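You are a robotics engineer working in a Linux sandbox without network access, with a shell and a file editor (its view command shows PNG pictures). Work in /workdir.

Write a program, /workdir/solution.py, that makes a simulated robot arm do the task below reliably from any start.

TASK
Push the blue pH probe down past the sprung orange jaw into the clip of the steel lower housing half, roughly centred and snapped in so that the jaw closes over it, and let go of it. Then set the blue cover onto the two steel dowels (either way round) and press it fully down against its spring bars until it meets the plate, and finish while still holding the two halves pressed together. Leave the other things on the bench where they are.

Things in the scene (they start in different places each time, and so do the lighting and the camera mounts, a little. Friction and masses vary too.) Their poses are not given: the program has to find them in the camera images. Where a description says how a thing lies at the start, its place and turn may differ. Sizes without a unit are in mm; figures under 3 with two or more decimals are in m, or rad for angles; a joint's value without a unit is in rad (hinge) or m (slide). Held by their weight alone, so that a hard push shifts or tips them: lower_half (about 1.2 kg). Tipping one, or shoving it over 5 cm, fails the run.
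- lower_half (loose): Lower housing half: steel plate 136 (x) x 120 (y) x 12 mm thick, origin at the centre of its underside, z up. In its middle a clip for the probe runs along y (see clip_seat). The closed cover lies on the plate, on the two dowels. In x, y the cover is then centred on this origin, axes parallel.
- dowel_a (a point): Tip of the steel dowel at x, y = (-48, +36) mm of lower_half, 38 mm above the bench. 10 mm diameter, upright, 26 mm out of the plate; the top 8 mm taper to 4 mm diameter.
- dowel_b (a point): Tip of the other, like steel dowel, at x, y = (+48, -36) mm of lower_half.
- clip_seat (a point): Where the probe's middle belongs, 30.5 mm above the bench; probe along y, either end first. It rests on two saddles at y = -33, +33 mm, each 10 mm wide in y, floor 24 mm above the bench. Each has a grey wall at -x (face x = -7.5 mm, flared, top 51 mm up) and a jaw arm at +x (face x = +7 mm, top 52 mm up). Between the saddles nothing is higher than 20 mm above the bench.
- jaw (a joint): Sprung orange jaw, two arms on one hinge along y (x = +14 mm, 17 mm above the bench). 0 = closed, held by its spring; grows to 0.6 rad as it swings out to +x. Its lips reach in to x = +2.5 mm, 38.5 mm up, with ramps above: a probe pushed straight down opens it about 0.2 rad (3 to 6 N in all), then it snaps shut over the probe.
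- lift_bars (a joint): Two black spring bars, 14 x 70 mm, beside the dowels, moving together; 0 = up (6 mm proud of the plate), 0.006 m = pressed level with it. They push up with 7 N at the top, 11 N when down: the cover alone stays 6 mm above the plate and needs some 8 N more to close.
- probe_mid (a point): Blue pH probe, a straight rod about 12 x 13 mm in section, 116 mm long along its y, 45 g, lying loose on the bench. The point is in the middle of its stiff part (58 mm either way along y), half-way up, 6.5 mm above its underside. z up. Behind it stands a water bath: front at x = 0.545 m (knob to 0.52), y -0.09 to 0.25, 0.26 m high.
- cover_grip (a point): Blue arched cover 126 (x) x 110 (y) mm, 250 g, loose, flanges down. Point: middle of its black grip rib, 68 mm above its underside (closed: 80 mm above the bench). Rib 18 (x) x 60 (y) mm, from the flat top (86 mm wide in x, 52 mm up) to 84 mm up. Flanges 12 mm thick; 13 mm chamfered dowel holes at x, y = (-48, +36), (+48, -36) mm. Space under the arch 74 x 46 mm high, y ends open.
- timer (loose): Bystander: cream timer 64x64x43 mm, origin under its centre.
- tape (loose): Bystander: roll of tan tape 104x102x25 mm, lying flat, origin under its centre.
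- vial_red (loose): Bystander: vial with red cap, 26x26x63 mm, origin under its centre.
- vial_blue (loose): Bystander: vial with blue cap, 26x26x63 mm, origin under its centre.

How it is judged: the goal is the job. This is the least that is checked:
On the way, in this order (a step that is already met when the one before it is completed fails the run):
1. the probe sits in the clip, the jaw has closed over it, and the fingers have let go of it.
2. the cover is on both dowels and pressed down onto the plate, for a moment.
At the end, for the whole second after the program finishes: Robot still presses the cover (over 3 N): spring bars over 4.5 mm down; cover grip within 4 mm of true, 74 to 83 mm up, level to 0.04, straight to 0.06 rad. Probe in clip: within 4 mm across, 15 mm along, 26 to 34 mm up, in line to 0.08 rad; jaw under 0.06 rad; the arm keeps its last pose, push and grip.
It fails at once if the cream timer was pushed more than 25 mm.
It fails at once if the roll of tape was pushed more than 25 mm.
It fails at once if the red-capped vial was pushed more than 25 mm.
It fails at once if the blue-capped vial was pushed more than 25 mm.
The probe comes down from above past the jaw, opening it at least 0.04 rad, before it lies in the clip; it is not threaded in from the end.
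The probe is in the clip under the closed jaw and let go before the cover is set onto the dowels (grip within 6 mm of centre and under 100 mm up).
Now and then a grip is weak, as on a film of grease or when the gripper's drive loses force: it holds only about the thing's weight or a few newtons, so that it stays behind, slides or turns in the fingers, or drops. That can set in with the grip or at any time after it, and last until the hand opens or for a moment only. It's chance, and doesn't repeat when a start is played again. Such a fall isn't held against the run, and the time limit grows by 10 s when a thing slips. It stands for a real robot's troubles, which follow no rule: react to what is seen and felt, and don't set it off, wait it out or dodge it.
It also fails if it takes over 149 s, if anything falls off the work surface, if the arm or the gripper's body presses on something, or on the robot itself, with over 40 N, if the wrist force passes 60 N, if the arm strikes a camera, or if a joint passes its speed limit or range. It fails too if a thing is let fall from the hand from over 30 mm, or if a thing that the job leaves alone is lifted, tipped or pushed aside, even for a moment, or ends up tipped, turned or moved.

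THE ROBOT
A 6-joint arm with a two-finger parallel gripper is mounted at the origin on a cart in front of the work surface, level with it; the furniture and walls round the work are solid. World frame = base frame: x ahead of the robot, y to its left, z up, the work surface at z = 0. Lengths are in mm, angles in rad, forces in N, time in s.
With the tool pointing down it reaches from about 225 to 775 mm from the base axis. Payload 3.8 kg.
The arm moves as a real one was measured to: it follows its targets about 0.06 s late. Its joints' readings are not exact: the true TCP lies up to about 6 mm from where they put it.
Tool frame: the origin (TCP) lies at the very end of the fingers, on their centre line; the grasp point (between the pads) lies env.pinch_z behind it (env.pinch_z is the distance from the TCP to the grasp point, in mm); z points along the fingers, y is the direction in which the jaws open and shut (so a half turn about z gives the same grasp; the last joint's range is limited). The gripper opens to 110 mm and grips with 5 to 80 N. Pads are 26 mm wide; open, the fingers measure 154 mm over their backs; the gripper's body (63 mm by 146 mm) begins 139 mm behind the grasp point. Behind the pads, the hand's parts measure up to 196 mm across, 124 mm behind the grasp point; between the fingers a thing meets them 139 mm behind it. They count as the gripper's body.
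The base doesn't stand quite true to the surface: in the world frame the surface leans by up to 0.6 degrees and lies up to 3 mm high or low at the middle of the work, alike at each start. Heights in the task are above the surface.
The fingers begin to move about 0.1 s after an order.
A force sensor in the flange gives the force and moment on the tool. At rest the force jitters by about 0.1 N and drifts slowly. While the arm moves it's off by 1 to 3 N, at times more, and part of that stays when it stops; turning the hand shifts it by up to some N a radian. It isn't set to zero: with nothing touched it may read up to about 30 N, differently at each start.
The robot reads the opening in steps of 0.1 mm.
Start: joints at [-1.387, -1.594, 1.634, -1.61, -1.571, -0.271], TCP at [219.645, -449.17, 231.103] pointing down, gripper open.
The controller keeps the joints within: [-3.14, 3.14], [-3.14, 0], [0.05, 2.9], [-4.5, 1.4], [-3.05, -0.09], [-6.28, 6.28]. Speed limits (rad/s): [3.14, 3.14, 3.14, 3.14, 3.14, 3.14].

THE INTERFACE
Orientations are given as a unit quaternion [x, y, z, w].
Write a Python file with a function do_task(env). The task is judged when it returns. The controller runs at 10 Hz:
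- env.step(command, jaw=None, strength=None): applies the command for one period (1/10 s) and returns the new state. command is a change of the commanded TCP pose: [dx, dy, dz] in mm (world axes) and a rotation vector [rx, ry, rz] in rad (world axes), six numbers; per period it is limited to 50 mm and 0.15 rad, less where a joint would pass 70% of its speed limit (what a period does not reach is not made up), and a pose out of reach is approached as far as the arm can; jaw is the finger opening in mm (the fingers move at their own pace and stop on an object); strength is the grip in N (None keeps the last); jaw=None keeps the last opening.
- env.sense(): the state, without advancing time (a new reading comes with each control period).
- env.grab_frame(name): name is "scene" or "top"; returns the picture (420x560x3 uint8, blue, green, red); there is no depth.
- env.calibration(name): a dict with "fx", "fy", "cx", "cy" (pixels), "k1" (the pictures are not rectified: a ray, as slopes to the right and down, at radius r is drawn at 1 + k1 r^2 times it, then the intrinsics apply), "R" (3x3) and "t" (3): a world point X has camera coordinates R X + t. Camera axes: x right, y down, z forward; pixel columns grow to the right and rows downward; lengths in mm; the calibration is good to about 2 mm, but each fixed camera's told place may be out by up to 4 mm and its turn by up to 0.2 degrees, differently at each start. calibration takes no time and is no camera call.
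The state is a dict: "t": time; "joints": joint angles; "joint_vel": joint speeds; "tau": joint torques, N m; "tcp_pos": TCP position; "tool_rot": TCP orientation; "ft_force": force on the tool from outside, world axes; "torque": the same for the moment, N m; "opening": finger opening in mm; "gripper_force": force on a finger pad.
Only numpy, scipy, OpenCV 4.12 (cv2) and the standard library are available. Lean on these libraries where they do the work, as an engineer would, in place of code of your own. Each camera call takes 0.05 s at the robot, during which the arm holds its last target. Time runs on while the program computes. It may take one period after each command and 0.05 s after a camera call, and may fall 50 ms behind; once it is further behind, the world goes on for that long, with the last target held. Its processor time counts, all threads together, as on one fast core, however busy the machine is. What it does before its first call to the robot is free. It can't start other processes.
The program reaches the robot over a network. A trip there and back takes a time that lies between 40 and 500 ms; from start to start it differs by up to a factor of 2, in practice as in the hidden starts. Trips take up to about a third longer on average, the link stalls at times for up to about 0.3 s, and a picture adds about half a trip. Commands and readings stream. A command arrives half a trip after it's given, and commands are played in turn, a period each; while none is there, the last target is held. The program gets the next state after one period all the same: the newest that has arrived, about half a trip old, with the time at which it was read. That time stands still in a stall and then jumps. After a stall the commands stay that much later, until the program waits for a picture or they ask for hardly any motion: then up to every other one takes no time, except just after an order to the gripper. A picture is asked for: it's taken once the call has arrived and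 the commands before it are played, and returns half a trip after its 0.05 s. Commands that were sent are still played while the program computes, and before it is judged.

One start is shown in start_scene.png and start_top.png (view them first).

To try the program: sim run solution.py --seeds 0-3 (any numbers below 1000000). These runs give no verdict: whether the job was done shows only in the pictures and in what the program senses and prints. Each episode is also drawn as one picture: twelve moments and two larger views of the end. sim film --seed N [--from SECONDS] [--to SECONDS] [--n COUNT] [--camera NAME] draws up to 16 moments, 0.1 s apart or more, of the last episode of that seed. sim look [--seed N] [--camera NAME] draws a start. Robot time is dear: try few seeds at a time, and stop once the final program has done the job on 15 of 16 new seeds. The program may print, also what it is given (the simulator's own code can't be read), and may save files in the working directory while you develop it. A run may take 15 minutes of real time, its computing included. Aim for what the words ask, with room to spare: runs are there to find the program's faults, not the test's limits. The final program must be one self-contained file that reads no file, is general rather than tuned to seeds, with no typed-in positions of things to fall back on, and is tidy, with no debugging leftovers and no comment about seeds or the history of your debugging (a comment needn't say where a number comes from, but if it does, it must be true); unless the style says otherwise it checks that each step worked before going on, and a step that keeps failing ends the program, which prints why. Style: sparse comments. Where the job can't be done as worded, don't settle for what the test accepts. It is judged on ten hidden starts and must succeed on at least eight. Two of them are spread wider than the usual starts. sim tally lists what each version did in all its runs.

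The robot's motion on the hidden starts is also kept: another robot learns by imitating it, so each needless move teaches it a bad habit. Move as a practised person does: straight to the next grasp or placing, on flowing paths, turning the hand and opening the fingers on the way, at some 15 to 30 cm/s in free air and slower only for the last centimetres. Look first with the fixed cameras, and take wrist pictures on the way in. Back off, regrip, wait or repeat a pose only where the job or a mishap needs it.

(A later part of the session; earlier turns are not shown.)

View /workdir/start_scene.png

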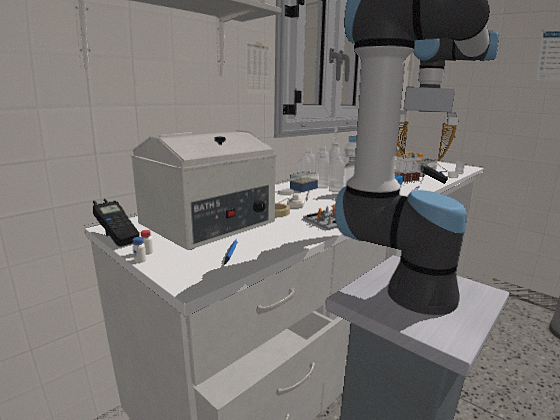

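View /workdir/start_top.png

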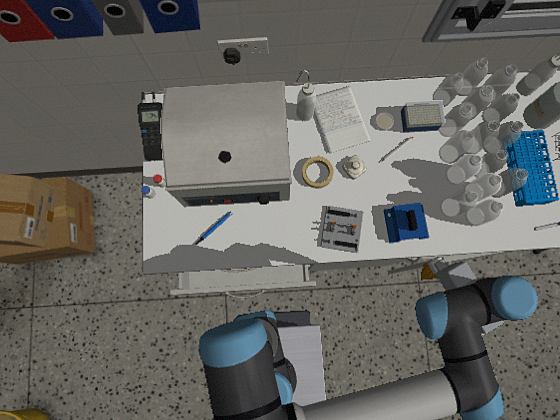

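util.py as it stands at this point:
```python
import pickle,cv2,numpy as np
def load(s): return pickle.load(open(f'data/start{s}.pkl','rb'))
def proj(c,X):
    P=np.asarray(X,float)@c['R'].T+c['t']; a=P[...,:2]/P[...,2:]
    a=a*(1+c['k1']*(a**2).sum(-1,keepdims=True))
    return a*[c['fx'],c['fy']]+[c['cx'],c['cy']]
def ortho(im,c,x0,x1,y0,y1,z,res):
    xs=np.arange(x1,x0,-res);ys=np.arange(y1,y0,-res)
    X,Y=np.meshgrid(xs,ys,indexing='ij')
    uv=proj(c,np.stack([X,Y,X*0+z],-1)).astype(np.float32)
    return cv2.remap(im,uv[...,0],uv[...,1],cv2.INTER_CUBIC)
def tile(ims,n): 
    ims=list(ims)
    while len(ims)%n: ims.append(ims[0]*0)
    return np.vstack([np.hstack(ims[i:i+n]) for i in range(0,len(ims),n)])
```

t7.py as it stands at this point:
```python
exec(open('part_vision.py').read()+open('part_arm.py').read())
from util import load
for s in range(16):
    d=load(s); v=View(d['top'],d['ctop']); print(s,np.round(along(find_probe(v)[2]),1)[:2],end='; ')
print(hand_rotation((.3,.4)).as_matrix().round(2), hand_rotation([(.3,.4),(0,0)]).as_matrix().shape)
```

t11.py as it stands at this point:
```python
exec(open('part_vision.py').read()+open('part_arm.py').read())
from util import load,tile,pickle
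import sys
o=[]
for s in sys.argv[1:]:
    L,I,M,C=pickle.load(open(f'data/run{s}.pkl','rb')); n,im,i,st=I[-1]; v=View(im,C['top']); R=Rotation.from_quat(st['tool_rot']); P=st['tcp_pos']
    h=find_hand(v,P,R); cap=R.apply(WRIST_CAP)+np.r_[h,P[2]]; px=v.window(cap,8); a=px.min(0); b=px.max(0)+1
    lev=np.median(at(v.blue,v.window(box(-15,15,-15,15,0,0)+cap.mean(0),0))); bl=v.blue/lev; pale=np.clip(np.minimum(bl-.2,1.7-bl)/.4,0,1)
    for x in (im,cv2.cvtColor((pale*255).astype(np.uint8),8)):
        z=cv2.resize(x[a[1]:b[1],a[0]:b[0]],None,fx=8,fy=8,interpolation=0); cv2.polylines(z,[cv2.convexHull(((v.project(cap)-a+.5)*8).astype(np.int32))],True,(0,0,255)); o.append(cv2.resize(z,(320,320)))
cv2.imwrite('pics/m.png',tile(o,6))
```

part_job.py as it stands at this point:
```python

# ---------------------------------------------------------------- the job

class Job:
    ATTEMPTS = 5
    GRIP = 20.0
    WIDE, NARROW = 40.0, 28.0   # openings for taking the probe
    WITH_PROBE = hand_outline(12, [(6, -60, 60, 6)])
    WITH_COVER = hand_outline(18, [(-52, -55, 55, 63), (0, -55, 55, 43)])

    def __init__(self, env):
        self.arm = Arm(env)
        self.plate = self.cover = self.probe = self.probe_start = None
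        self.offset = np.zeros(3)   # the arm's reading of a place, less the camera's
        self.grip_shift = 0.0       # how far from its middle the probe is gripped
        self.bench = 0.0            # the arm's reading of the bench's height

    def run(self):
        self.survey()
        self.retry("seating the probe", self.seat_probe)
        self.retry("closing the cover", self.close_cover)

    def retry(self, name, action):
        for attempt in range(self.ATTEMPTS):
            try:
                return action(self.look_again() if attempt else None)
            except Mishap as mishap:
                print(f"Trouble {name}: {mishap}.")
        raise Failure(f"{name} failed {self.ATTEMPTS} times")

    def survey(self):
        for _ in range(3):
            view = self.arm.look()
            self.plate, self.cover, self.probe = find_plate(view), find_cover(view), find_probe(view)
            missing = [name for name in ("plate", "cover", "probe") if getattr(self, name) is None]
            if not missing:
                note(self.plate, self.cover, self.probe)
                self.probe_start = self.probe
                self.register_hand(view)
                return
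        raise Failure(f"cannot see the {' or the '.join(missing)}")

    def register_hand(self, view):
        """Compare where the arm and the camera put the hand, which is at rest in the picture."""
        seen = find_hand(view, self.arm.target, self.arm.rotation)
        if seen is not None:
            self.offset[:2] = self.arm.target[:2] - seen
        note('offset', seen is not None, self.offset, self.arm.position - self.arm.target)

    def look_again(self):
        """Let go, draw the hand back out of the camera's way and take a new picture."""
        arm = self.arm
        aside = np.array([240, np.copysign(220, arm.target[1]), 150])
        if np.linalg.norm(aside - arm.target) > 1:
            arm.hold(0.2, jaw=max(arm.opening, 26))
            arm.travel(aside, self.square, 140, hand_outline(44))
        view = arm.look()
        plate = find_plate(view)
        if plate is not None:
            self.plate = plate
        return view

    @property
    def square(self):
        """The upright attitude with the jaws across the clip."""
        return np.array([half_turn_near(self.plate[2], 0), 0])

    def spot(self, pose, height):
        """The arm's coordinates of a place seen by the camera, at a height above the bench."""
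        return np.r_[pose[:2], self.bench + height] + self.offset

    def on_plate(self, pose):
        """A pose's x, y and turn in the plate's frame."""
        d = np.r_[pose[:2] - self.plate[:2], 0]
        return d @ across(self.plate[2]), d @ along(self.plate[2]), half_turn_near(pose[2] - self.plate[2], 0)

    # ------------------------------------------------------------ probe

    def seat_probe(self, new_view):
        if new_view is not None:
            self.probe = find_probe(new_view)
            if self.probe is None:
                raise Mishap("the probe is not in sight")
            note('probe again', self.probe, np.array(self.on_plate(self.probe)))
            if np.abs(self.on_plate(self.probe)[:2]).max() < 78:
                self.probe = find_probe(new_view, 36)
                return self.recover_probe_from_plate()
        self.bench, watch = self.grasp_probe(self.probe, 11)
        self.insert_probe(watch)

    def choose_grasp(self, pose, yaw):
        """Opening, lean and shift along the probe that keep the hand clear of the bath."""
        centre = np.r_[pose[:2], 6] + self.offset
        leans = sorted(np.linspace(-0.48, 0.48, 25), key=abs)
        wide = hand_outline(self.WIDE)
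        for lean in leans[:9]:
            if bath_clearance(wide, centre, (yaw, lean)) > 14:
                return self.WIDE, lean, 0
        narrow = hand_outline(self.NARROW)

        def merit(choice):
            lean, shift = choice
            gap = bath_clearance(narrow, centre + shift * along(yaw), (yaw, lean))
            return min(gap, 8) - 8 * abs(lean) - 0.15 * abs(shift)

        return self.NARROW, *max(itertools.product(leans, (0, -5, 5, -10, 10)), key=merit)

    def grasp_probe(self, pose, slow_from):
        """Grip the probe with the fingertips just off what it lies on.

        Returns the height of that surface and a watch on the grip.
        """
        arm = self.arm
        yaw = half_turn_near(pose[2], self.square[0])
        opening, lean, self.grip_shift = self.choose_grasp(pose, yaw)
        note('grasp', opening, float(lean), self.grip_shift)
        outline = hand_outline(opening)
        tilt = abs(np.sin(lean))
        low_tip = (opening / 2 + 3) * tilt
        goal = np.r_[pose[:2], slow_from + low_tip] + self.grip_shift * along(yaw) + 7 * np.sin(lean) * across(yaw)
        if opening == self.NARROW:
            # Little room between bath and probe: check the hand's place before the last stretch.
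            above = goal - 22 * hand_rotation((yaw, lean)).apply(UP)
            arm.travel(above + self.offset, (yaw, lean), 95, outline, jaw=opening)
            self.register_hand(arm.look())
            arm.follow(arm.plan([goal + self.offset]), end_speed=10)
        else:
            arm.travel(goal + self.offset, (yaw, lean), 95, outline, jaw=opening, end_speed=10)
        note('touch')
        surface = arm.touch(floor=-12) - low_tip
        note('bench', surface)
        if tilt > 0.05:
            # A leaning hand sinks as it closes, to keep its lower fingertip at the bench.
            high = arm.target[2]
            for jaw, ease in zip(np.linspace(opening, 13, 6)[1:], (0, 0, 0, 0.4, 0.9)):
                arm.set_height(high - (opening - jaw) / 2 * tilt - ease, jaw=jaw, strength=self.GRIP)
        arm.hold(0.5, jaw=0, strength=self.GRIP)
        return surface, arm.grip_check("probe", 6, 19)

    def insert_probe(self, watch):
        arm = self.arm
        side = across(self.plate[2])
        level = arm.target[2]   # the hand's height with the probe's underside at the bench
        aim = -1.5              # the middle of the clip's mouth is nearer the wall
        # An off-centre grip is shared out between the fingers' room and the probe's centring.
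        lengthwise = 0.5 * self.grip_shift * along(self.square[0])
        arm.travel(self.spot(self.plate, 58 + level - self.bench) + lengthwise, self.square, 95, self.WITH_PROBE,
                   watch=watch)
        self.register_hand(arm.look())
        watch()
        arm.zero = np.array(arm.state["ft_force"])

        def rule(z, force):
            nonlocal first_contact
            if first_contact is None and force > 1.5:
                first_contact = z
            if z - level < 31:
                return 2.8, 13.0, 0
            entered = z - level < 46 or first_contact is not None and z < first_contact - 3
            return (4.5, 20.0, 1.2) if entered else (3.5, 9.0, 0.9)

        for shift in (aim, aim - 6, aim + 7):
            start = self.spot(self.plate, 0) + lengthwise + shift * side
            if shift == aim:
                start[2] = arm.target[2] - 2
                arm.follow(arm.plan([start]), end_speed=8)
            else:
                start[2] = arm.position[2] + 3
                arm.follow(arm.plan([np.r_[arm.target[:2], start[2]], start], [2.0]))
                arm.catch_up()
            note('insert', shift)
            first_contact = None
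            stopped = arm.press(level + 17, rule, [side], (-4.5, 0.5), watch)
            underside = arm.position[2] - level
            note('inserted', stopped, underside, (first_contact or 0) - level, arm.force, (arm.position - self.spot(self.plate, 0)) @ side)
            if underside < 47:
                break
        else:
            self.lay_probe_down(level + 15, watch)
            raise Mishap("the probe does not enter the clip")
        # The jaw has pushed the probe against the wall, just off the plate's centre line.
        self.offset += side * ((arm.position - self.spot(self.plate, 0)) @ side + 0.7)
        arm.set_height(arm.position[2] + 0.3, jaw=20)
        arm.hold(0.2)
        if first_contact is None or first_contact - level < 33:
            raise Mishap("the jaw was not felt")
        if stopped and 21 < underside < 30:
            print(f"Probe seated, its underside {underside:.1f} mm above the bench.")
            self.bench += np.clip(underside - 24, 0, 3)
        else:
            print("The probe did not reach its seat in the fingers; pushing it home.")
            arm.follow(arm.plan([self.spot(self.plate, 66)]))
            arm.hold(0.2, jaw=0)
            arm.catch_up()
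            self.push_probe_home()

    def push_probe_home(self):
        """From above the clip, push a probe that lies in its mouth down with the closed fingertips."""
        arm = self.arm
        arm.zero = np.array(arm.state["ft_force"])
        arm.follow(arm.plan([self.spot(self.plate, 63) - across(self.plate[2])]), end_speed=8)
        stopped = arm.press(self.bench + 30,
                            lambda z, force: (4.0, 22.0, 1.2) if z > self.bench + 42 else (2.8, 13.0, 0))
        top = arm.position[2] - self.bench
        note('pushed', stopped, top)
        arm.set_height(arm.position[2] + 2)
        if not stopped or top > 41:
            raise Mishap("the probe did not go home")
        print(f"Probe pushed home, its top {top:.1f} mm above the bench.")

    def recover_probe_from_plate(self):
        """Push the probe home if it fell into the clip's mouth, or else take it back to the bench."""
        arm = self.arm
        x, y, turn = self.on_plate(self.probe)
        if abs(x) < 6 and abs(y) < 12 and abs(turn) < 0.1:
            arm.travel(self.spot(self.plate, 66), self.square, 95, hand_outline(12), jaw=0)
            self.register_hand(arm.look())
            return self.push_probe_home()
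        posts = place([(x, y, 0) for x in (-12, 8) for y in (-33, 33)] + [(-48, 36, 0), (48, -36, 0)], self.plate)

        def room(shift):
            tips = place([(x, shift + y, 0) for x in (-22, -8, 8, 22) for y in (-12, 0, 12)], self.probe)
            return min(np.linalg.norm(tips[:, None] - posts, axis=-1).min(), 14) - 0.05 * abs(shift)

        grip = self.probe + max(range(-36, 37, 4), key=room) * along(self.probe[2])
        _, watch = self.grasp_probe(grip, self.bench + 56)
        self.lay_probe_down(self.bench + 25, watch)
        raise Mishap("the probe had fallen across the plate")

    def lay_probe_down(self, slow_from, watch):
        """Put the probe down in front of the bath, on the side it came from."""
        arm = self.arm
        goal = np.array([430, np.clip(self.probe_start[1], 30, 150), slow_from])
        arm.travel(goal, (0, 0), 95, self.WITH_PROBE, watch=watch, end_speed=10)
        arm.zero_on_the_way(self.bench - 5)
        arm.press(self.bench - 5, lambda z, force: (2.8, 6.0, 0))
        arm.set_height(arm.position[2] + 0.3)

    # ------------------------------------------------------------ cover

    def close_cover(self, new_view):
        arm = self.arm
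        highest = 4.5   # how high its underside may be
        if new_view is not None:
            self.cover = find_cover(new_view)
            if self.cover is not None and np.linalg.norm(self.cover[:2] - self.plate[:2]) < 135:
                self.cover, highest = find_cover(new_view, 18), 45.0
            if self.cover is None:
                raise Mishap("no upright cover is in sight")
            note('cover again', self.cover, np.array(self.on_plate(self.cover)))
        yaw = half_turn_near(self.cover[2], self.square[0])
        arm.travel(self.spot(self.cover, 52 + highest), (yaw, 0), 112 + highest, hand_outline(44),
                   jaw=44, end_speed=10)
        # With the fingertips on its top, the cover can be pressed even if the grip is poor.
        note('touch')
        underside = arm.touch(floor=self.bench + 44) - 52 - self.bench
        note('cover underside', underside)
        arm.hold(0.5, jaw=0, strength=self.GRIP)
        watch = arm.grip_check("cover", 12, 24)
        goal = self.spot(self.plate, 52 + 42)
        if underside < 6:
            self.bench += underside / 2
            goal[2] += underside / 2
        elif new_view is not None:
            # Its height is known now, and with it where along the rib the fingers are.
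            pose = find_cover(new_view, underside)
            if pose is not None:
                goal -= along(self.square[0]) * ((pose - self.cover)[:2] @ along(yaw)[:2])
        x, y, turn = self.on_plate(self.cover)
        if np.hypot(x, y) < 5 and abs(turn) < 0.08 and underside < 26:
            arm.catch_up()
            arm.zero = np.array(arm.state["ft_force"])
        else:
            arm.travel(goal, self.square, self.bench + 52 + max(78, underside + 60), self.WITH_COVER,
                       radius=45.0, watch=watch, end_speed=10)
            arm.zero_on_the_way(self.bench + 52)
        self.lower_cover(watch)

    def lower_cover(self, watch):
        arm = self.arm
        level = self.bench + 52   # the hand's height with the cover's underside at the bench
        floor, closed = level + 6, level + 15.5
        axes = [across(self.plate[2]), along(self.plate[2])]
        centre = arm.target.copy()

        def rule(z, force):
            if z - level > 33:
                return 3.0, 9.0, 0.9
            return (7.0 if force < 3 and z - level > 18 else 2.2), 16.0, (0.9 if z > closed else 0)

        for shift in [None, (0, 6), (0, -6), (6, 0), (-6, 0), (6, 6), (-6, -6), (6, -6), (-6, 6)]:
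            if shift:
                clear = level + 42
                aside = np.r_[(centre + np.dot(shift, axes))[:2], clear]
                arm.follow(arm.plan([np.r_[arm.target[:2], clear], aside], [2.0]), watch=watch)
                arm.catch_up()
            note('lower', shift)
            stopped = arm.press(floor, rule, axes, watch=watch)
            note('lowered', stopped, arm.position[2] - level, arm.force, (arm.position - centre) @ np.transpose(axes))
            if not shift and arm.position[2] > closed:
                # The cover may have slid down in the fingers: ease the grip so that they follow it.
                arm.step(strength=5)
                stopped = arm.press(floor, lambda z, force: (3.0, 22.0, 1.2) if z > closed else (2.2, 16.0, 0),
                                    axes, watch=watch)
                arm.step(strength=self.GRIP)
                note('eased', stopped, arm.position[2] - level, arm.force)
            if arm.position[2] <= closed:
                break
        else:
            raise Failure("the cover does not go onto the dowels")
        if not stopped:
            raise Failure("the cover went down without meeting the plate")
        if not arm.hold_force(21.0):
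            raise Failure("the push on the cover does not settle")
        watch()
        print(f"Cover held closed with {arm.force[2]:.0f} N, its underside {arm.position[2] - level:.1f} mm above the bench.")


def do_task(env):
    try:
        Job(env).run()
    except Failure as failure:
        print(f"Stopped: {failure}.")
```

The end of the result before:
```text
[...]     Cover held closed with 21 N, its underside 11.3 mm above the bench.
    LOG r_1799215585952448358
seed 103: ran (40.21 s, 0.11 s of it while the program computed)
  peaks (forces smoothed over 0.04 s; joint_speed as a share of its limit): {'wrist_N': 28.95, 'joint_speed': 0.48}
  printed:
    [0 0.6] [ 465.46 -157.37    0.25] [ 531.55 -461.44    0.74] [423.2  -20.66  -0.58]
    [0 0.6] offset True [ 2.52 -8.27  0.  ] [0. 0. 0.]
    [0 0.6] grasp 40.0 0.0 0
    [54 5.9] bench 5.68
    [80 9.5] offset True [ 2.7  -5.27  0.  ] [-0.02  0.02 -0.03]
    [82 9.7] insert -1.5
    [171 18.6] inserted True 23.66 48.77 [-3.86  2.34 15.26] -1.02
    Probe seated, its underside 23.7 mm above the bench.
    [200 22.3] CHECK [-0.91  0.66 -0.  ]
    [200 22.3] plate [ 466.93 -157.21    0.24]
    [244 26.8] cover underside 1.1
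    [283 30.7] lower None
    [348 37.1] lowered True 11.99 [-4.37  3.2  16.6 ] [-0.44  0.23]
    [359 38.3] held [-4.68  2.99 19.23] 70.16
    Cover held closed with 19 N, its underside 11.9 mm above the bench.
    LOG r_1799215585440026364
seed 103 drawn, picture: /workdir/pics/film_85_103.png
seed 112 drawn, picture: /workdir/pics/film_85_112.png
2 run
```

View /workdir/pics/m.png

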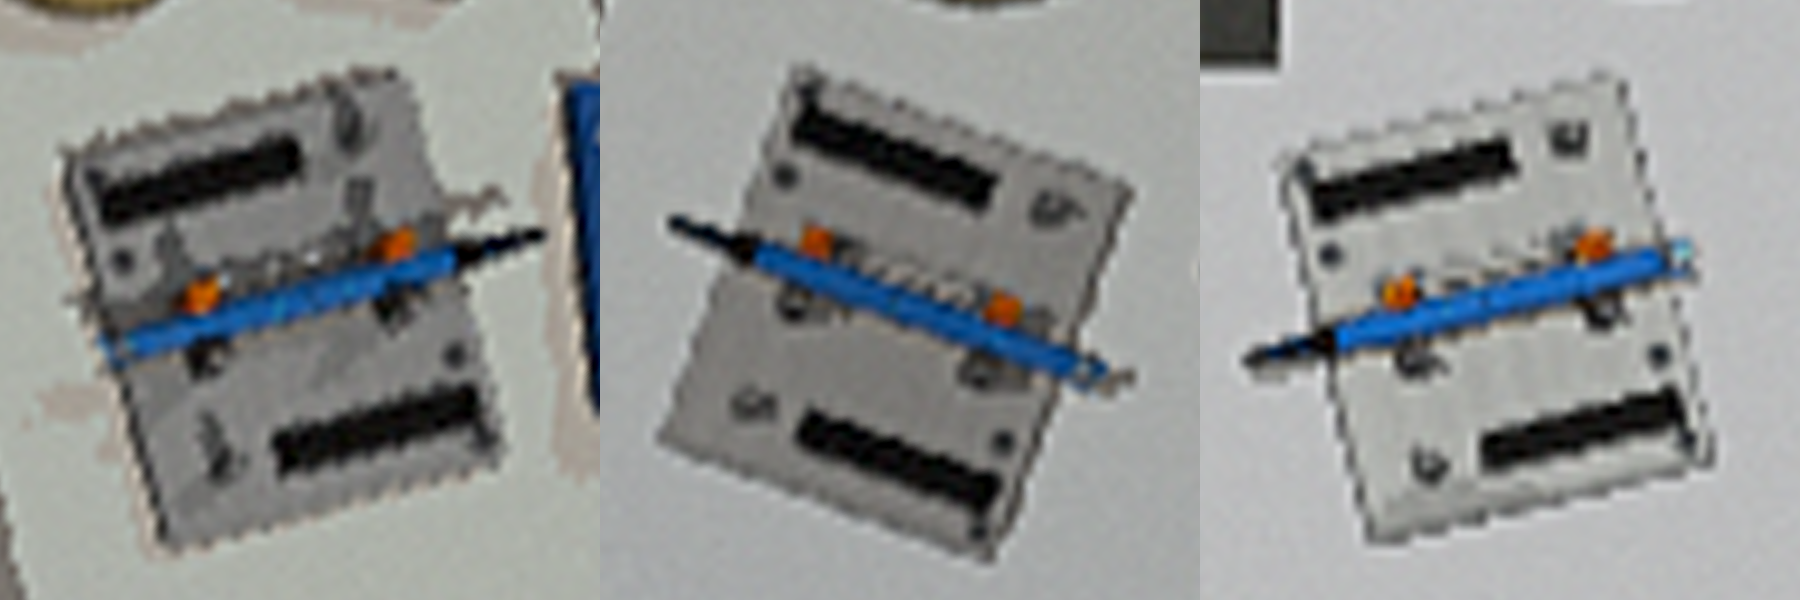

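```bash
cd /workdir; cat > t12.py <<'E'
exec(open('part_vision.py').read())
from util import pickle
for s in (132,112,103,6):
    L,I,M,C=pickle.load(open(f'data/run{s}.pkl','rb')); out=[]
    for k in (0,-1):
        v=View(I[k][1],C['top']); q=find_plate(v); px=v.window(place(PLATE,q),0); g=at(v.grey,px); bk=np.clip((np.percentile(g,4)+.3-g)/.25,0,1)
        q,_=refine(lambda q:v.draw(BARS,q,px)-bk,q); w=np.clip(at(v.orange,px)-.12,0,None); P=v.to_plane(px,47)-np.r_[q[:2],0]; x=P@across(q[2])
        out.append((np.average(x,weights=w).round(1),q.round(2)))
    print(s,*out)
E
python3 t12.py; sed -i 's/lengthwise = 0.5 \*/lengthwise = 0.7 */' part_job.py
cat part_vision.py part_arm.py part_job.py | grep -v '^ *note(' > solution.py; python3 -m pyflakes solution.py 2>&1 | head; awk 'length>118' solution.py; cat solution.py
```

```text
132 (np.float64(6.1), array([ 4.9521e+02, -2.9178e+02,  2.7000e-01])) (np.float64(6.0), array([ 4.9682e+02, -2.9130e+02,  2.6000e-01]))
112 (np.float64(3.9), array([ 4.4856e+02, -1.8525e+02, -3.4000e-01])) (np.float64(3.7), array([ 4.4823e+02, -1.8518e+02, -3.5000e-01]))
103 (np.float64(3.3), array([ 4.6550e+02, -1.5721e+02,  2.5000e-01])) (np.float64(5.7), array([ 4.6695e+02, -1.5728e+02,  2.4000e-01]))
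6 (np.float64(5.9), array([ 4.6896e+02, -1.6772e+02, -9.0000e-02])) (np.float64(5.8), array([ 4.6892e+02, -1.6766e+02, -9.0000e-02]))
        print(f"Cover held closed with {arm.force[2]:.0f} N, its underside {arm.position[2] - level:.1f} mm above the bench.")
"""Snap the pH probe into its clip, then press the cover onto the dowels.

The parts are found by fitting their models to the top camera's picture. The few millimetres
by which camera and arm disagree are then felt out at each contact and carried forward.
Units are mm, rad, N and s. A flat pose is (x, y, yaw).
"""
import itertools
from collections import deque

import cv2
import numpy as np
from scipy.optimize import least_squares
from scipy.spatial.transform import Rotation

DT = 0.1
UP = np.array([0.0, 0.0, 1.0])


def box(x0, x1, y0, y1, z0, z1):
    return np.array(list(itertools.product((x0, x1), (y0, y1), (z0, z1))), float)


PLATE = box(-68, 68, -60, 60, 0, 12)
BARS = [box(41, 55, -17, 53, 12, 18), box(-55, -41, -53, 17, 12, 18)]
JAW_ARMS = [box(4.4, 10.4, y - 5, y + 5, 30, 52) for y in (-33, 33)]
SHELL = [box(33, 63, -55, 55, 0, 12), box(-63, -33, -55, 55, 0, 12), box(37, 43, -55, 55, 0, 52),
         box(-43, -37, -55, 55, 0, 52), box(-43, 43, -55, 55, 46, 52)]
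RIB = box(-9, 9, -30, 30, 52, 84)
# In the tool frame.
WRIST_CAP = np.array([[r * np.cos(a), r * np.sin(a), -back] for r, back in ((34, 394), (38, 368))
                      for a in np.arange(24) * np.pi / 12])
# Fixed furniture to keep clear of: the water bath and its knob.
BATH = [((545, -90, 0), (900, 250, 260)), ((520, -30, 40), (545, 30, 130))]
WORK_AREA = ((335, -620), (720, 400))


class Failure(Exception):
    """The job cannot go on."""


class Mishap(Exception):
    """A step went wrong and may be tried again."""


def across(yaw):
    return np.array([np.cos(yaw), np.sin(yaw), 0.0])


def along(yaw):
    return np.array([-np.sin(yaw), np.cos(yaw), 0.0])


def place(points, pose, z=0.0):
    return np.asarray(points) @ np.array([across(pose[2]), along(pose[2]), UP]) + [pose[0], pose[1], z]


def half_turn_near(yaw, reference):
    return reference + (yaw - reference + np.pi / 2) % np.pi - np.pi / 2


# ---------------------------------------------------------------- seeing

class View:
    """One picture, white-balanced on the bench, with its camera's geometry."""

    def __init__(self, image, calibration):
        c = calibration
        self.R, self.t = np.asarray(c["R"]), np.asarray(c["t"])
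        self.K = np.array([[c["fx"], 0, c["cx"]], [0, c["fy"], c["cy"]], [0, 0, 1]])
        self.k1 = c["k1"]
        grid = np.mgrid[370:530:10, -500:300:10, 0:1].reshape(3, -1).T
        u, v = self.project(grid).round().astype(int).T
        bench = image[v, u].astype(np.float32)
        white = np.median(bench[bench.sum(1) >= np.median(bench.sum(1))], axis=0)
        b, g, r = cv2.split(image / white)
        self.grey = (b + g + r) / 3
        self.blue = (b - r) / (b + r + 0.15)
        self.orange = (r - g) / (r + g + 0.15)
        mask = (self.blue > 0.2) & (b - r > 0.1)
        self.blue_mask = cv2.morphologyEx(mask.astype(np.uint8), cv2.MORPH_CLOSE, np.ones((3, 3)))

    def project(self, points):
        p = np.asarray(points, float) @ self.R.T + self.t
        slope = p[..., :2] / p[..., 2:]
        slope = slope * (1 + self.k1 * (slope ** 2).sum(-1, keepdims=True))
        return slope @ self.K[:2, :2] + self.K[:2, 2]

    def to_plane(self, pixels, z):
        pixels = np.asarray(pixels, float).reshape(-1, 1, 2)
        slope = cv2.undistortPoints(pixels, self.K, np.array([self.k1, 0, 0, 0]))[:, 0]
        rays = np.c_[slope, np.ones(len(slope))] @ self.R
        eye = -self.R.T @ self.t
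        return eye + rays * (z - eye[2]) / rays[:, 2:]

    def window(self, points, margin=4):
        uv = self.project(points)
        size = self.grey.shape[::-1]
        u0, v0 = np.clip(uv.min(0) - margin, 0, size).astype(int)
        u1, v1 = np.clip(uv.max(0) + margin + 1, 0, size).astype(int)
        return np.mgrid[u0:u1, v0:v1].reshape(2, -1).T

    def draw(self, solids, pose, pixels, z=0.0, grow=-0.35):
        """How much of each pixel the convex solids cover, with soft edges."""
        distance = np.full(len(pixels), np.inf)
        for solid in solids:
            uv = self.project(place(solid, pose, z))
            hull = uv[cv2.convexHull(uv.astype(np.float32), returnPoints=False)[:, 0]]
            edge = np.roll(hull, -1, 0) - hull
            normal = np.c_[edge[:, 1], -edge[:, 0]] / np.linalg.norm(edge, axis=1)[:, None]
            distance = np.minimum(distance, (normal @ pixels.T - (hull * normal).sum(1)[:, None]).max(0))
        return np.clip(0.5 - (distance - grow) / 1.5, 0, 1)

    def blobs(self, mask, z, smallest, largest):
        """The pixels of each blob over the work area, and their places at height z."""
        count, labels, stats, centres = cv2.connectedComponentsWithStats(mask.astype(np.uint8))
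        xy = self.to_plane(centres, z)[:, :2]
        for i in range(1, count):
            inside = np.all(xy[i] > WORK_AREA[0]) and np.all(xy[i] < WORK_AREA[1])
            if inside and smallest <= stats[i, cv2.CC_STAT_AREA] <= largest:
                pixels = np.argwhere(labels == i)[:, ::-1]
                yield pixels, self.to_plane(pixels, z)


def at(image, pixels):
    return image[pixels[:, 1], pixels[:, 0]]


def refine(residual, pose):
    fit = least_squares(residual, pose, loss="soft_l1", f_scale=0.25, x_scale=[1, 1, 0.02][:len(pose)],
                        ftol=1e-4, max_nfev=15)
    return fit.x, np.abs(fit.fun).sum()


def find_plate(view):
    """Guess from the two orange jaw arms, then fit them together with the black bars."""
    spots = [points.mean(0) for _, points in view.blobs(view.orange > 0.14, 45, 4, 45)]
    best, least = None, 1.0
    for a, b in itertools.permutations(spots, 2):
        if abs(np.linalg.norm(b - a) - 66) > 7:
            continue
        yaw = np.arctan2(a[0] - b[0], b[1] - a[1])
        guess = np.r_[((a + b) / 2 - 7 * across(yaw))[:2], yaw]
        pixels = view.window(place(PLATE, guess), 0)
        grey = at(view.grey, pixels)
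        black = np.clip((np.percentile(grey, 4) + 0.3 - grey) / 0.25, 0, 1)
        orange = at(view.orange, pixels)
        orange = np.clip(orange / (0.7 * orange.max()), 0, 1)
        pose, _ = refine(lambda q: np.r_[view.draw(BARS, q, pixels) - black,
                                         view.draw(JAW_ARMS, q, pixels, grow=0) - orange], guess)
        bars = view.draw(BARS, pose, pixels)
        jaw = view.draw(JAW_ARMS, pose, pixels, grow=0)
        # The bars fit a half turn too, but only off the jaw arms.
        misfit = 2 - (bars @ black) / bars.sum() - (jaw @ orange) / jaw.sum()
        if misfit < least:
            best, least = pose, misfit
    return best


def find_cover(view, z=0.0):
    """Fit the blue outline and the black rib of an upright cover standing at height z."""
    best, least = None, 0.3
    for blob, points in view.blobs(view.blue_mask, z + 35, 500, 2200):
        centre = points.mean(0)[:2]
        pixels = view.window(place(box(-80, 80, -80, 80, 0, 50), (*centre, 0), z), 0)
        blue = np.clip(at(view.blue, pixels) / np.median(at(view.blue, blob)), 0, 1)

        def residual(q):
            return view.draw(SHELL, q, pixels, z) * (1 - view.draw([RIB], q, pixels, z)) - blue

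        guess = min((np.r_[centre, yaw] for yaw in np.arange(0, np.pi, 0.2)),
                    key=lambda q: np.abs(residual(q)).sum())
        pose, _ = refine(residual, guess)
        near = view.draw(SHELL + [RIB], pose, pixels, z, grow=2) > 0
        misfit = np.abs(residual(pose))[near].sum() / near.sum()
        if misfit < least:
            best, least = pose, misfit
    return best


def find_probe(view, z=6.5):
    """The blue streak of the probe's size, with its middle at height z."""
    best, least = None, 40.0
    for blob, points in view.blobs(view.blue_mask, z, 40, 260):
        weights = np.clip(at(view.blue, blob), 0.01, None)
        centre = np.average(points, axis=0, weights=weights)
        spread, axes = np.linalg.eigh(np.cov(points[:, :2].T, aweights=weights))
        width, length = np.sqrt(12 * np.abs(spread))
        if width < 20 and abs(length - 110) < least:
            best, least = np.r_[centre[:2], np.arctan2(-axes[0, 1], axes[1, 1])], abs(length - 110)
    return best


def find_hand(view, tcp, rotation):
    """Where the camera sees the hand, judging by the pale blue cap on top of the wrist."""
    cap = rotation.apply(WRIST_CAP)
    middle = view.window(box(-15, 15, -15, 15, 0, 0) + cap.mean(0) + tcp, 0)
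    pixels = view.window(cap + tcp, 8)
    level = np.median(at(view.blue, middle)) if len(middle) else 0
    if level < 0.07:
        return None
    blue = at(view.blue, pixels) / level
    pale = np.clip(np.minimum(blue - 0.2, 1.7 - blue) / 0.4, 0, 1)
    xy, misfit = refine(lambda q: view.draw([cap], (*q, 0), pixels, tcp[2], 0) - pale, tcp[:2])
    return xy if misfit < 0.15 * len(pixels) and np.linalg.norm(xy - tcp[:2]) < 15 else None


# ---------------------------------------------------------------- moving

def hand_rotation(attitude):
    """For (yaw, lean): fingers down, jaws along across(yaw), the body leaning towards -across(yaw)."""
    yaw, lean = np.transpose(attitude)
    angles = np.stack([yaw, -lean], axis=-1)
    return Rotation.from_euler("ZY", angles) * Rotation.from_matrix([[0, 1, 0], [1, 0, 0], [0, 0, -1]])


def hand_outline(opening, held=()):
    """Points on the fingers, body, flange and anything held, in the tool frame.

    Each slice is a rectangle: distance behind the fingertips, x from, x to, half width in y.
    """
    finger = opening / 2
    slices = [(d, -14, 14, finger + 5 + 0.27 * d) for d in range(30, 140, 20)]
    slices += [(143, -20, 20, finger + 43), *[(d, -32, 32, 73) for d in (158, 195, 235)], (270, -40, 40, 40)]
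    rim = [(u, v) for u in np.linspace(0, 1, 9) for v in np.linspace(-1, 1, 9) if u in (0, 1) or abs(v) == 1]
    return np.array([(x0 + u * (x1 - x0), v * y, -d) for d, x0, x1, y in [*slices, *held] for u, v in rim])


def bath_clearance(outline, positions, attitudes):
    """The gap between outline and bath at one pose, or at each of several; negative inside it."""
    points = outline @ hand_rotation(attitudes).inv().as_matrix() + np.expand_dims(positions, -2)
    outside = np.array([np.maximum(np.subtract(low, points), points - high) for low, high in BATH])
    gaps = np.linalg.norm(np.maximum(outside, 0), axis=-1) + np.minimum(outside.max(-1), 0)
    return gaps.min(axis=(0, -1))


def legs(points):
    return np.linalg.norm(np.diff(points, axis=0), axis=1)


def rounded(waypoints, radii):
    """Evenly sampled path through the waypoints, its corners cut by parabolas."""
    w = np.array(waypoints, float)
    t = np.linspace(0, 1, 30)[:, None]
    points = [w[:1]]
    for i, radius in enumerate(radii, 1):
        ends = []
        for j in (i - 1, i + 1):
            share = 0.95 if j in (0, len(w) - 1) else radius / (radius + radii[j - 1])
            ends.append(w[i] + (w[j] - w[i]) * min(share, radius / (np.linalg.norm(w[j] - w[i]) + 1e-9)))
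        points.append((1 - t) ** 2 * ends[0] + 2 * t * (1 - t) * w[i] + t ** 2 * ends[1])
    points = np.vstack(points + [w[-1:]])
    s = np.r_[0, np.cumsum(legs(points))]
    even = np.linspace(0, s[-1], int(np.clip(s[-1], 12, 400)))
    return np.column_stack([np.interp(even, s, c) for c in points.T])


class Arm:
    SPEED, ACCELERATION, TURN_RATE = 280.0, 550.0, 1.3
    STIFFNESS, CONTACT_STIFFNESS = 22.0, 16.0   # N/mm: the arm alone, and with fingers and part

    def __init__(self, env):
        self.env = env
        self.camera = env.calibration("top")
        self.state = env.sense()
        self.target = np.array(self.state["tcp_pos"], float)
        self.rotation = Rotation.from_quat(self.state["tool_rot"])
        x, y, _ = self.rotation.apply([0, 1, 0])
        self.attitude = np.array([np.arctan2(y, x), 0.0])
        self.path_end = self.target[2]
        self.forces = deque([self.state["ft_force"]], maxlen=3)
        self.zero = np.zeros(3)

    @property
    def position(self):
        return np.asarray(self.state["tcp_pos"])

    @property
    def opening(self):
        return self.state["opening"]

    @property
    def force(self):
        return self.state["ft_force"] - self.zero

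    @property
    def time(self):
        return self.state["t"]

    def look(self):
        view = View(self.env.grab_frame("top"), self.camera)
        self.state = self.env.sense()
        return view

    def step(self, target=None, attitude=None, jaw=None, strength=None):
        target = self.target if target is None else np.array(target, float)
        self.attitude = self.attitude if attitude is None else attitude
        rotation = hand_rotation(self.attitude)
        command = np.r_[target - self.target, (rotation * self.rotation.inv()).as_rotvec()]
        self.state = self.env.step(command, jaw=jaw, strength=strength)
        self.target, self.rotation = target, rotation
        self.forces.append(self.state["ft_force"])

    def set_height(self, z, **grip):
        self.step(np.r_[self.target[:2], z], **grip)

    def hold(self, seconds, **grip):
        for _ in range(round(seconds / DT)):
            self.step(**grip)

    def catch_up(self):
        """Wait for the readings to show the arm at its target."""
        for _ in range(20):
            if np.linalg.norm(self.position - self.target) < 1:
                break
            self.step()

    def plan(self, waypoints, radii=(), attitude=None, turn=(0.0, 1.0)):
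        """The path from here, and the attitude along it, which changes between two shares of the way."""
        path = rounded([self.target, *waypoints], radii)
        change = np.zeros(2) if attitude is None else attitude - self.attitude
        share = np.clip((np.linspace(0, 1, len(path)) - turn[0]) / (turn[1] - turn[0]), 0, 1)
        return path, self.attitude + np.outer(share ** 2 * (3 - 2 * share), change)

    def travel(self, goal, attitude, height, outline, radius=60.0, **options):
        """Draw back along the fingers to `height`, cross over clear of the bath and go down to the goal."""
        def backed_off(position, hand):
            back = -hand_rotation(hand).apply(UP)
            return position + back * max(height - position[2], 0) / back[2]

        start, end = backed_off(self.target, self.attitude), backed_off(goal, attitude)
        lift = [start] if start[2] > self.target[2] + 1 else []
< truncated lines 337-462 >
...2] > start + 5
            if not lifted or self.state["gripper_force"] > 0.02:
                last_felt = self.time
            if self.opening < thinnest or lifted and self.opening > thickest or self.time > last_felt + 1.5:
                raise Mishap(f"the {name} is not in the fingers")
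        return watch


# ---------------------------------------------------------------- the job

class Job:
    ATTEMPTS = 5
    GRIP = 20.0
    WIDE, NARROW = 40.0, 28.0   # openings for taking the probe
    WITH_PROBE = hand_outline(12, [(6, -60, 60, 6)])
    WITH_COVER = hand_outline(18, [(-52, -55, 55, 63), (0, -55, 55, 43)])

    def __init__(self, env):
        self.arm = Arm(env)
        self.plate = self.cover = self.probe = self.probe_start = None
        self.offset = np.zeros(3)   # the arm's reading of a place, less the camera's
        self.grip_shift = 0.0       # how far from its middle the probe is gripped
        self.bench = 0.0            # the arm's reading of the bench's height

    def run(self):
        self.survey()
        self.retry("seating the probe", self.seat_probe)
        self.retry("closing the cover", self.close_cover)

    def retry(self, name, action):
        for attempt in range(self.ATTEMPTS):
            try:
                return action(self.look_again() if attempt else None)
            except Mishap as mishap:
                print(f"Trouble {name}: {mishap}.")
        raise Failure(f"{name} failed {self.ATTEMPTS} times")

    def survey(self):
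        for _ in range(3):
            view = self.arm.look()
            self.plate, self.cover, self.probe = find_plate(view), find_cover(view), find_probe(view)
            missing = [name for name in ("plate", "cover", "probe") if getattr(self, name) is None]
            if not missing:
                self.probe_start = self.probe
                self.register_hand(view)
                return
        raise Failure(f"cannot see the {' or the '.join(missing)}")

    def register_hand(self, view):
        """Compare where the arm and the camera put the hand, which is at rest in the picture."""
        seen = find_hand(view, self.arm.target, self.arm.rotation)
        if seen is not None:
            self.offset[:2] = self.arm.target[:2] - seen

    def look_again(self):
        """Let go, draw the hand back out of the camera's way and take a new picture."""
        arm = self.arm
        aside = np.array([240, np.copysign(220, arm.target[1]), 150])
        if np.linalg.norm(aside - arm.target) > 1:
            arm.hold(0.2, jaw=max(arm.opening, 26))
            arm.travel(aside, self.square, 140, hand_outline(44))
        view = arm.look()
        plate = find_plate(view)
        if plate is not None:
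            self.plate = plate
        return view

    @property
    def square(self):
        """The upright attitude with the jaws across the clip."""
        return np.array([half_turn_near(self.plate[2], 0), 0])

    def spot(self, pose, height):
        """The arm's coordinates of a place seen by the camera, at a height above the bench."""
        return np.r_[pose[:2], self.bench + height] + self.offset

    def on_plate(self, pose):
        """A pose's x, y and turn in the plate's frame."""
        d = np.r_[pose[:2] - self.plate[:2], 0]
        return d @ across(self.plate[2]), d @ along(self.plate[2]), half_turn_near(pose[2] - self.plate[2], 0)

    # ------------------------------------------------------------ probe

    def seat_probe(self, new_view):
        if new_view is not None:
            self.probe = find_probe(new_view)
            if self.probe is None:
                raise Mishap("the probe is not in sight")
            if np.abs(self.on_plate(self.probe)[:2]).max() < 78:
                self.probe = find_probe(new_view, 36)
                return self.recover_probe_from_plate()
        self.bench, watch = self.grasp_probe(self.probe, 11)
        self.insert_probe(watch)

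    def choose_grasp(self, pose, yaw):
        """Opening, lean and shift along the probe that keep the hand clear of the bath."""
        centre = np.r_[pose[:2], 6] + self.offset
        leans = sorted(np.linspace(-0.48, 0.48, 25), key=abs)
        wide = hand_outline(self.WIDE)
        for lean in leans[:9]:
            if bath_clearance(wide, centre, (yaw, lean)) > 14:
                return self.WIDE, lean, 0
        narrow = hand_outline(self.NARROW)

        def merit(choice):
            lean, shift = choice
            gap = bath_clearance(narrow, centre + shift * along(yaw), (yaw, lean))
            return min(gap, 8) - 8 * abs(lean) - 0.15 * abs(shift)

        return self.NARROW, *max(itertools.product(leans, (0, -5, 5, -10, 10)), key=merit)

    def grasp_probe(self, pose, slow_from):
        """Grip the probe with the fingertips just off what it lies on.

        Returns the height of that surface and a watch on the grip.
        """
        arm = self.arm
        yaw = half_turn_near(pose[2], self.square[0])
        opening, lean, self.grip_shift = self.choose_grasp(pose, yaw)
        outline = hand_outline(opening)
        tilt = abs(np.sin(lean))
        low_tip = (opening / 2 + 3) * tilt
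        goal = np.r_[pose[:2], slow_from + low_tip] + self.grip_shift * along(yaw) + 7 * np.sin(lean) * across(yaw)
        if opening == self.NARROW:
            # Little room between bath and probe: check the hand's place before the last stretch.
            above = goal - 22 * hand_rotation((yaw, lean)).apply(UP)
            arm.travel(above + self.offset, (yaw, lean), 95, outline, jaw=opening)
            self.register_hand(arm.look())
            arm.follow(arm.plan([goal + self.offset]), end_speed=10)
        else:
            arm.travel(goal + self.offset, (yaw, lean), 95, outline, jaw=opening, end_speed=10)
        surface = arm.touch(floor=-12) - low_tip
        if tilt > 0.05:
            # A leaning hand sinks as it closes, to keep its lower fingertip at the bench.
            high = arm.target[2]
            for jaw, ease in zip(np.linspace(opening, 13, 6)[1:], (0, 0, 0, 0.4, 0.9)):
                arm.set_height(high - (opening - jaw) / 2 * tilt - ease, jaw=jaw, strength=self.GRIP)
        arm.hold(0.5, jaw=0, strength=self.GRIP)
        return surface, arm.grip_check("probe", 6, 19)

    def insert_probe(self, watch):
        arm = self.arm
        side = across(self.plate[2])
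        level = arm.target[2]   # the hand's height with the probe's underside at the bench
        aim = -1.5              # the middle of the clip's mouth is nearer the wall
        # An off-centre grip is shared out between the fingers' room and the probe's centring.
        lengthwise = 0.7 * self.grip_shift * along(self.square[0])
        arm.travel(self.spot(self.plate, 58 + level - self.bench) + lengthwise, self.square, 95, self.WITH_PROBE,
                   watch=watch)
        self.register_hand(arm.look())
        watch()
        arm.zero = np.array(arm.state["ft_force"])

        def rule(z, force):
            nonlocal first_contact
            if first_contact is None and force > 1.5:
                first_contact = z
            if z - level < 31:
                return 2.8, 13.0, 0
            entered = z - level < 46 or first_contact is not None and z < first_contact - 3
            return (4.5, 20.0, 1.2) if entered else (3.5, 9.0, 0.9)

        for shift in (aim, aim - 6, aim + 7):
            start = self.spot(self.plate, 0) + lengthwise + shift * side
            if shift == aim:
                start[2] = arm.target[2] - 2
                arm.follow(arm.plan([start]), end_speed=8)
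            else:
                start[2] = arm.position[2] + 3
                arm.follow(arm.plan([np.r_[arm.target[:2], start[2]], start], [2.0]))
                arm.catch_up()
            first_contact = None
            stopped = arm.press(level + 17, rule, [side], (-4.5, 0.5), watch)
            underside = arm.position[2] - level
            if underside < 47:
                break
        else:
            self.lay_probe_down(level + 15, watch)
            raise Mishap("the probe does not enter the clip")
        # The jaw has pushed the probe against the wall, just off the plate's centre line.
        self.offset += side * ((arm.position - self.spot(self.plate, 0)) @ side + 0.7)
        arm.set_height(arm.position[2] + 0.3, jaw=20)
        arm.hold(0.2)
        if first_contact is None or first_contact - level < 33:
            raise Mishap("the jaw was not felt")
        if stopped and 21 < underside < 30:
            print(f"Probe seated, its underside {underside:.1f} mm above the bench.")
            self.bench += np.clip(underside - 24, 0, 3)
        else:
            print("The probe did not reach its seat in the fingers; pushing it home.")
            arm.follow(arm.plan([self.spot(self.plate, 66)]))
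            arm.hold(0.2, jaw=0)
            arm.catch_up()
            self.push_probe_home()

    def push_probe_home(self):
        """From above the clip, push a probe that lies in its mouth down with the closed fingertips."""
        arm = self.arm
        arm.zero = np.array(arm.state["ft_force"])
        arm.follow(arm.plan([self.spot(self.plate, 63) - across(self.plate[2])]), end_speed=8)
        stopped = arm.press(self.bench + 30,
                            lambda z, force: (4.0, 22.0, 1.2) if z > self.bench + 42 else (2.8, 13.0, 0))
        top = arm.position[2] - self.bench
        arm.set_height(arm.position[2] + 2)
        if not stopped or top > 41:
            raise Mishap("the probe did not go home")
        print(f"Probe pushed home, its top {top:.1f} mm above the bench.")

    def recover_probe_from_plate(self):
        """Push the probe home if it fell into the clip's mouth, or else take it back to the bench."""
        arm = self.arm
        x, y, turn = self.on_plate(self.probe)
        if abs(x) < 6 and abs(y) < 12 and abs(turn) < 0.1:
            arm.travel(self.spot(self.plate, 66), self.square, 95, hand_outline(12), jaw=0)
            self.register_hand(arm.look())
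            return self.push_probe_home()
        posts = place([(x, y, 0) for x in (-12, 8) for y in (-33, 33)] + [(-48, 36, 0), (48, -36, 0)], self.plate)

        def room(shift):
            tips = place([(x, shift + y, 0) for x in (-22, -8, 8, 22) for y in (-12, 0, 12)], self.probe)
            return min(np.linalg.norm(tips[:, None] - posts, axis=-1).min(), 14) - 0.05 * abs(shift)

        grip = self.probe + max(range(-36, 37, 4), key=room) * along(self.probe[2])
        _, watch = self.grasp_probe(grip, self.bench + 56)
        self.lay_probe_down(self.bench + 25, watch)
        raise Mishap("the probe had fallen across the plate")

    def lay_probe_down(self, slow_from, watch):
        """Put the probe down in front of the bath, on the side it came from."""
        arm = self.arm
        goal = np.array([430, np.clip(self.probe_start[1], 30, 150), slow_from])
        arm.travel(goal, (0, 0), 95, self.WITH_PROBE, watch=watch, end_speed=10)
        arm.zero_on_the_way(self.bench - 5)
        arm.press(self.bench - 5, lambda z, force: (2.8, 6.0, 0))
        arm.set_height(arm.position[2] + 0.3)

    # ------------------------------------------------------------ cover

    def close_cover(self, new_view):
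        arm = self.arm
        highest = 4.5   # how high its underside may be
        if new_view is not None:
            self.cover = find_cover(new_view)
            if self.cover is not None and np.linalg.norm(self.cover[:2] - self.plate[:2]) < 135:
                self.cover, highest = find_cover(new_view, 18), 45.0
            if self.cover is None:
                raise Mishap("no upright cover is in sight")
        yaw = half_turn_near(self.cover[2], self.square[0])
        arm.travel(self.spot(self.cover, 52 + highest), (yaw, 0), 112 + highest, hand_outline(44),
                   jaw=44, end_speed=10)
        # With the fingertips on its top, the cover can be pressed even if the grip is poor.
        underside = arm.touch(floor=self.bench + 44) - 52 - self.bench
        arm.hold(0.5, jaw=0, strength=self.GRIP)
        watch = arm.grip_check("cover", 12, 24)
        goal = self.spot(self.plate, 52 + 42)
        if underside < 6:
            self.bench += underside / 2
            goal[2] += underside / 2
        elif new_view is not None:
            # Its height is known now, and with it where along the rib the fingers are.
            pose = find_cover(new_view, underside)
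            if pose is not None:
                goal -= along(self.square[0]) * ((pose - self.cover)[:2] @ along(yaw)[:2])
        x, y, turn = self.on_plate(self.cover)
        if np.hypot(x, y) < 5 and abs(turn) < 0.08 and underside < 26:
            arm.catch_up()
            arm.zero = np.array(arm.state["ft_force"])
        else:
            arm.travel(goal, self.square, self.bench + 52 + max(78, underside + 60), self.WITH_COVER,
                       radius=45.0, watch=watch, end_speed=10)
            arm.zero_on_the_way(self.bench + 52)
        self.lower_cover(watch)

    def lower_cover(self, watch):
        arm = self.arm
        level = self.bench + 52   # the hand's height with the cover's underside at the bench
        floor, closed = level + 6, level + 15.5
        axes = [across(self.plate[2]), along(self.plate[2])]
        centre = arm.target.copy()

        def rule(z, force):
            if z - level > 33:
                return 3.0, 9.0, 0.9
            return (7.0 if force < 3 and z - level > 18 else 2.2), 16.0, (0.9 if z > closed else 0)

        for shift in [None, (0, 6), (0, -6), (6, 0), (-6, 0), (6, 6), (-6, -6), (6, -6), (-6, 6)]:
            if shift:
                clear = level + 42
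                aside = np.r_[(centre + np.dot(shift, axes))[:2], clear]
                arm.follow(arm.plan([np.r_[arm.target[:2], clear], aside], [2.0]), watch=watch)
                arm.catch_up()
            stopped = arm.press(floor, rule, axes, watch=watch)
            if not shift and arm.position[2] > closed:
                # The cover may have slid down in the fingers: ease the grip so that they follow it.
                arm.step(strength=5)
                stopped = arm.press(floor, lambda z, force: (3.0, 22.0, 1.2) if z > closed else (2.2, 16.0, 0),
                                    axes, watch=watch)
                arm.step(strength=self.GRIP)
            if arm.position[2] <= closed:
                break
        else:
            raise Failure("the cover does not go onto the dowels")
        if not stopped:
            raise Failure("the cover went down without meeting the plate")
        if not arm.hold_force(21.0):
            raise Failure("the push on the cover does not settle")
        watch()
        print(f"Cover held closed with {arm.force[2]:.0f} N, its underside {arm.position[2] - level:.1f} mm above the bench.")


def do_task(env):
    try:
        Job(env).run()
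    except Failure as failure:
        print(f"Stopped: {failure}.")
```

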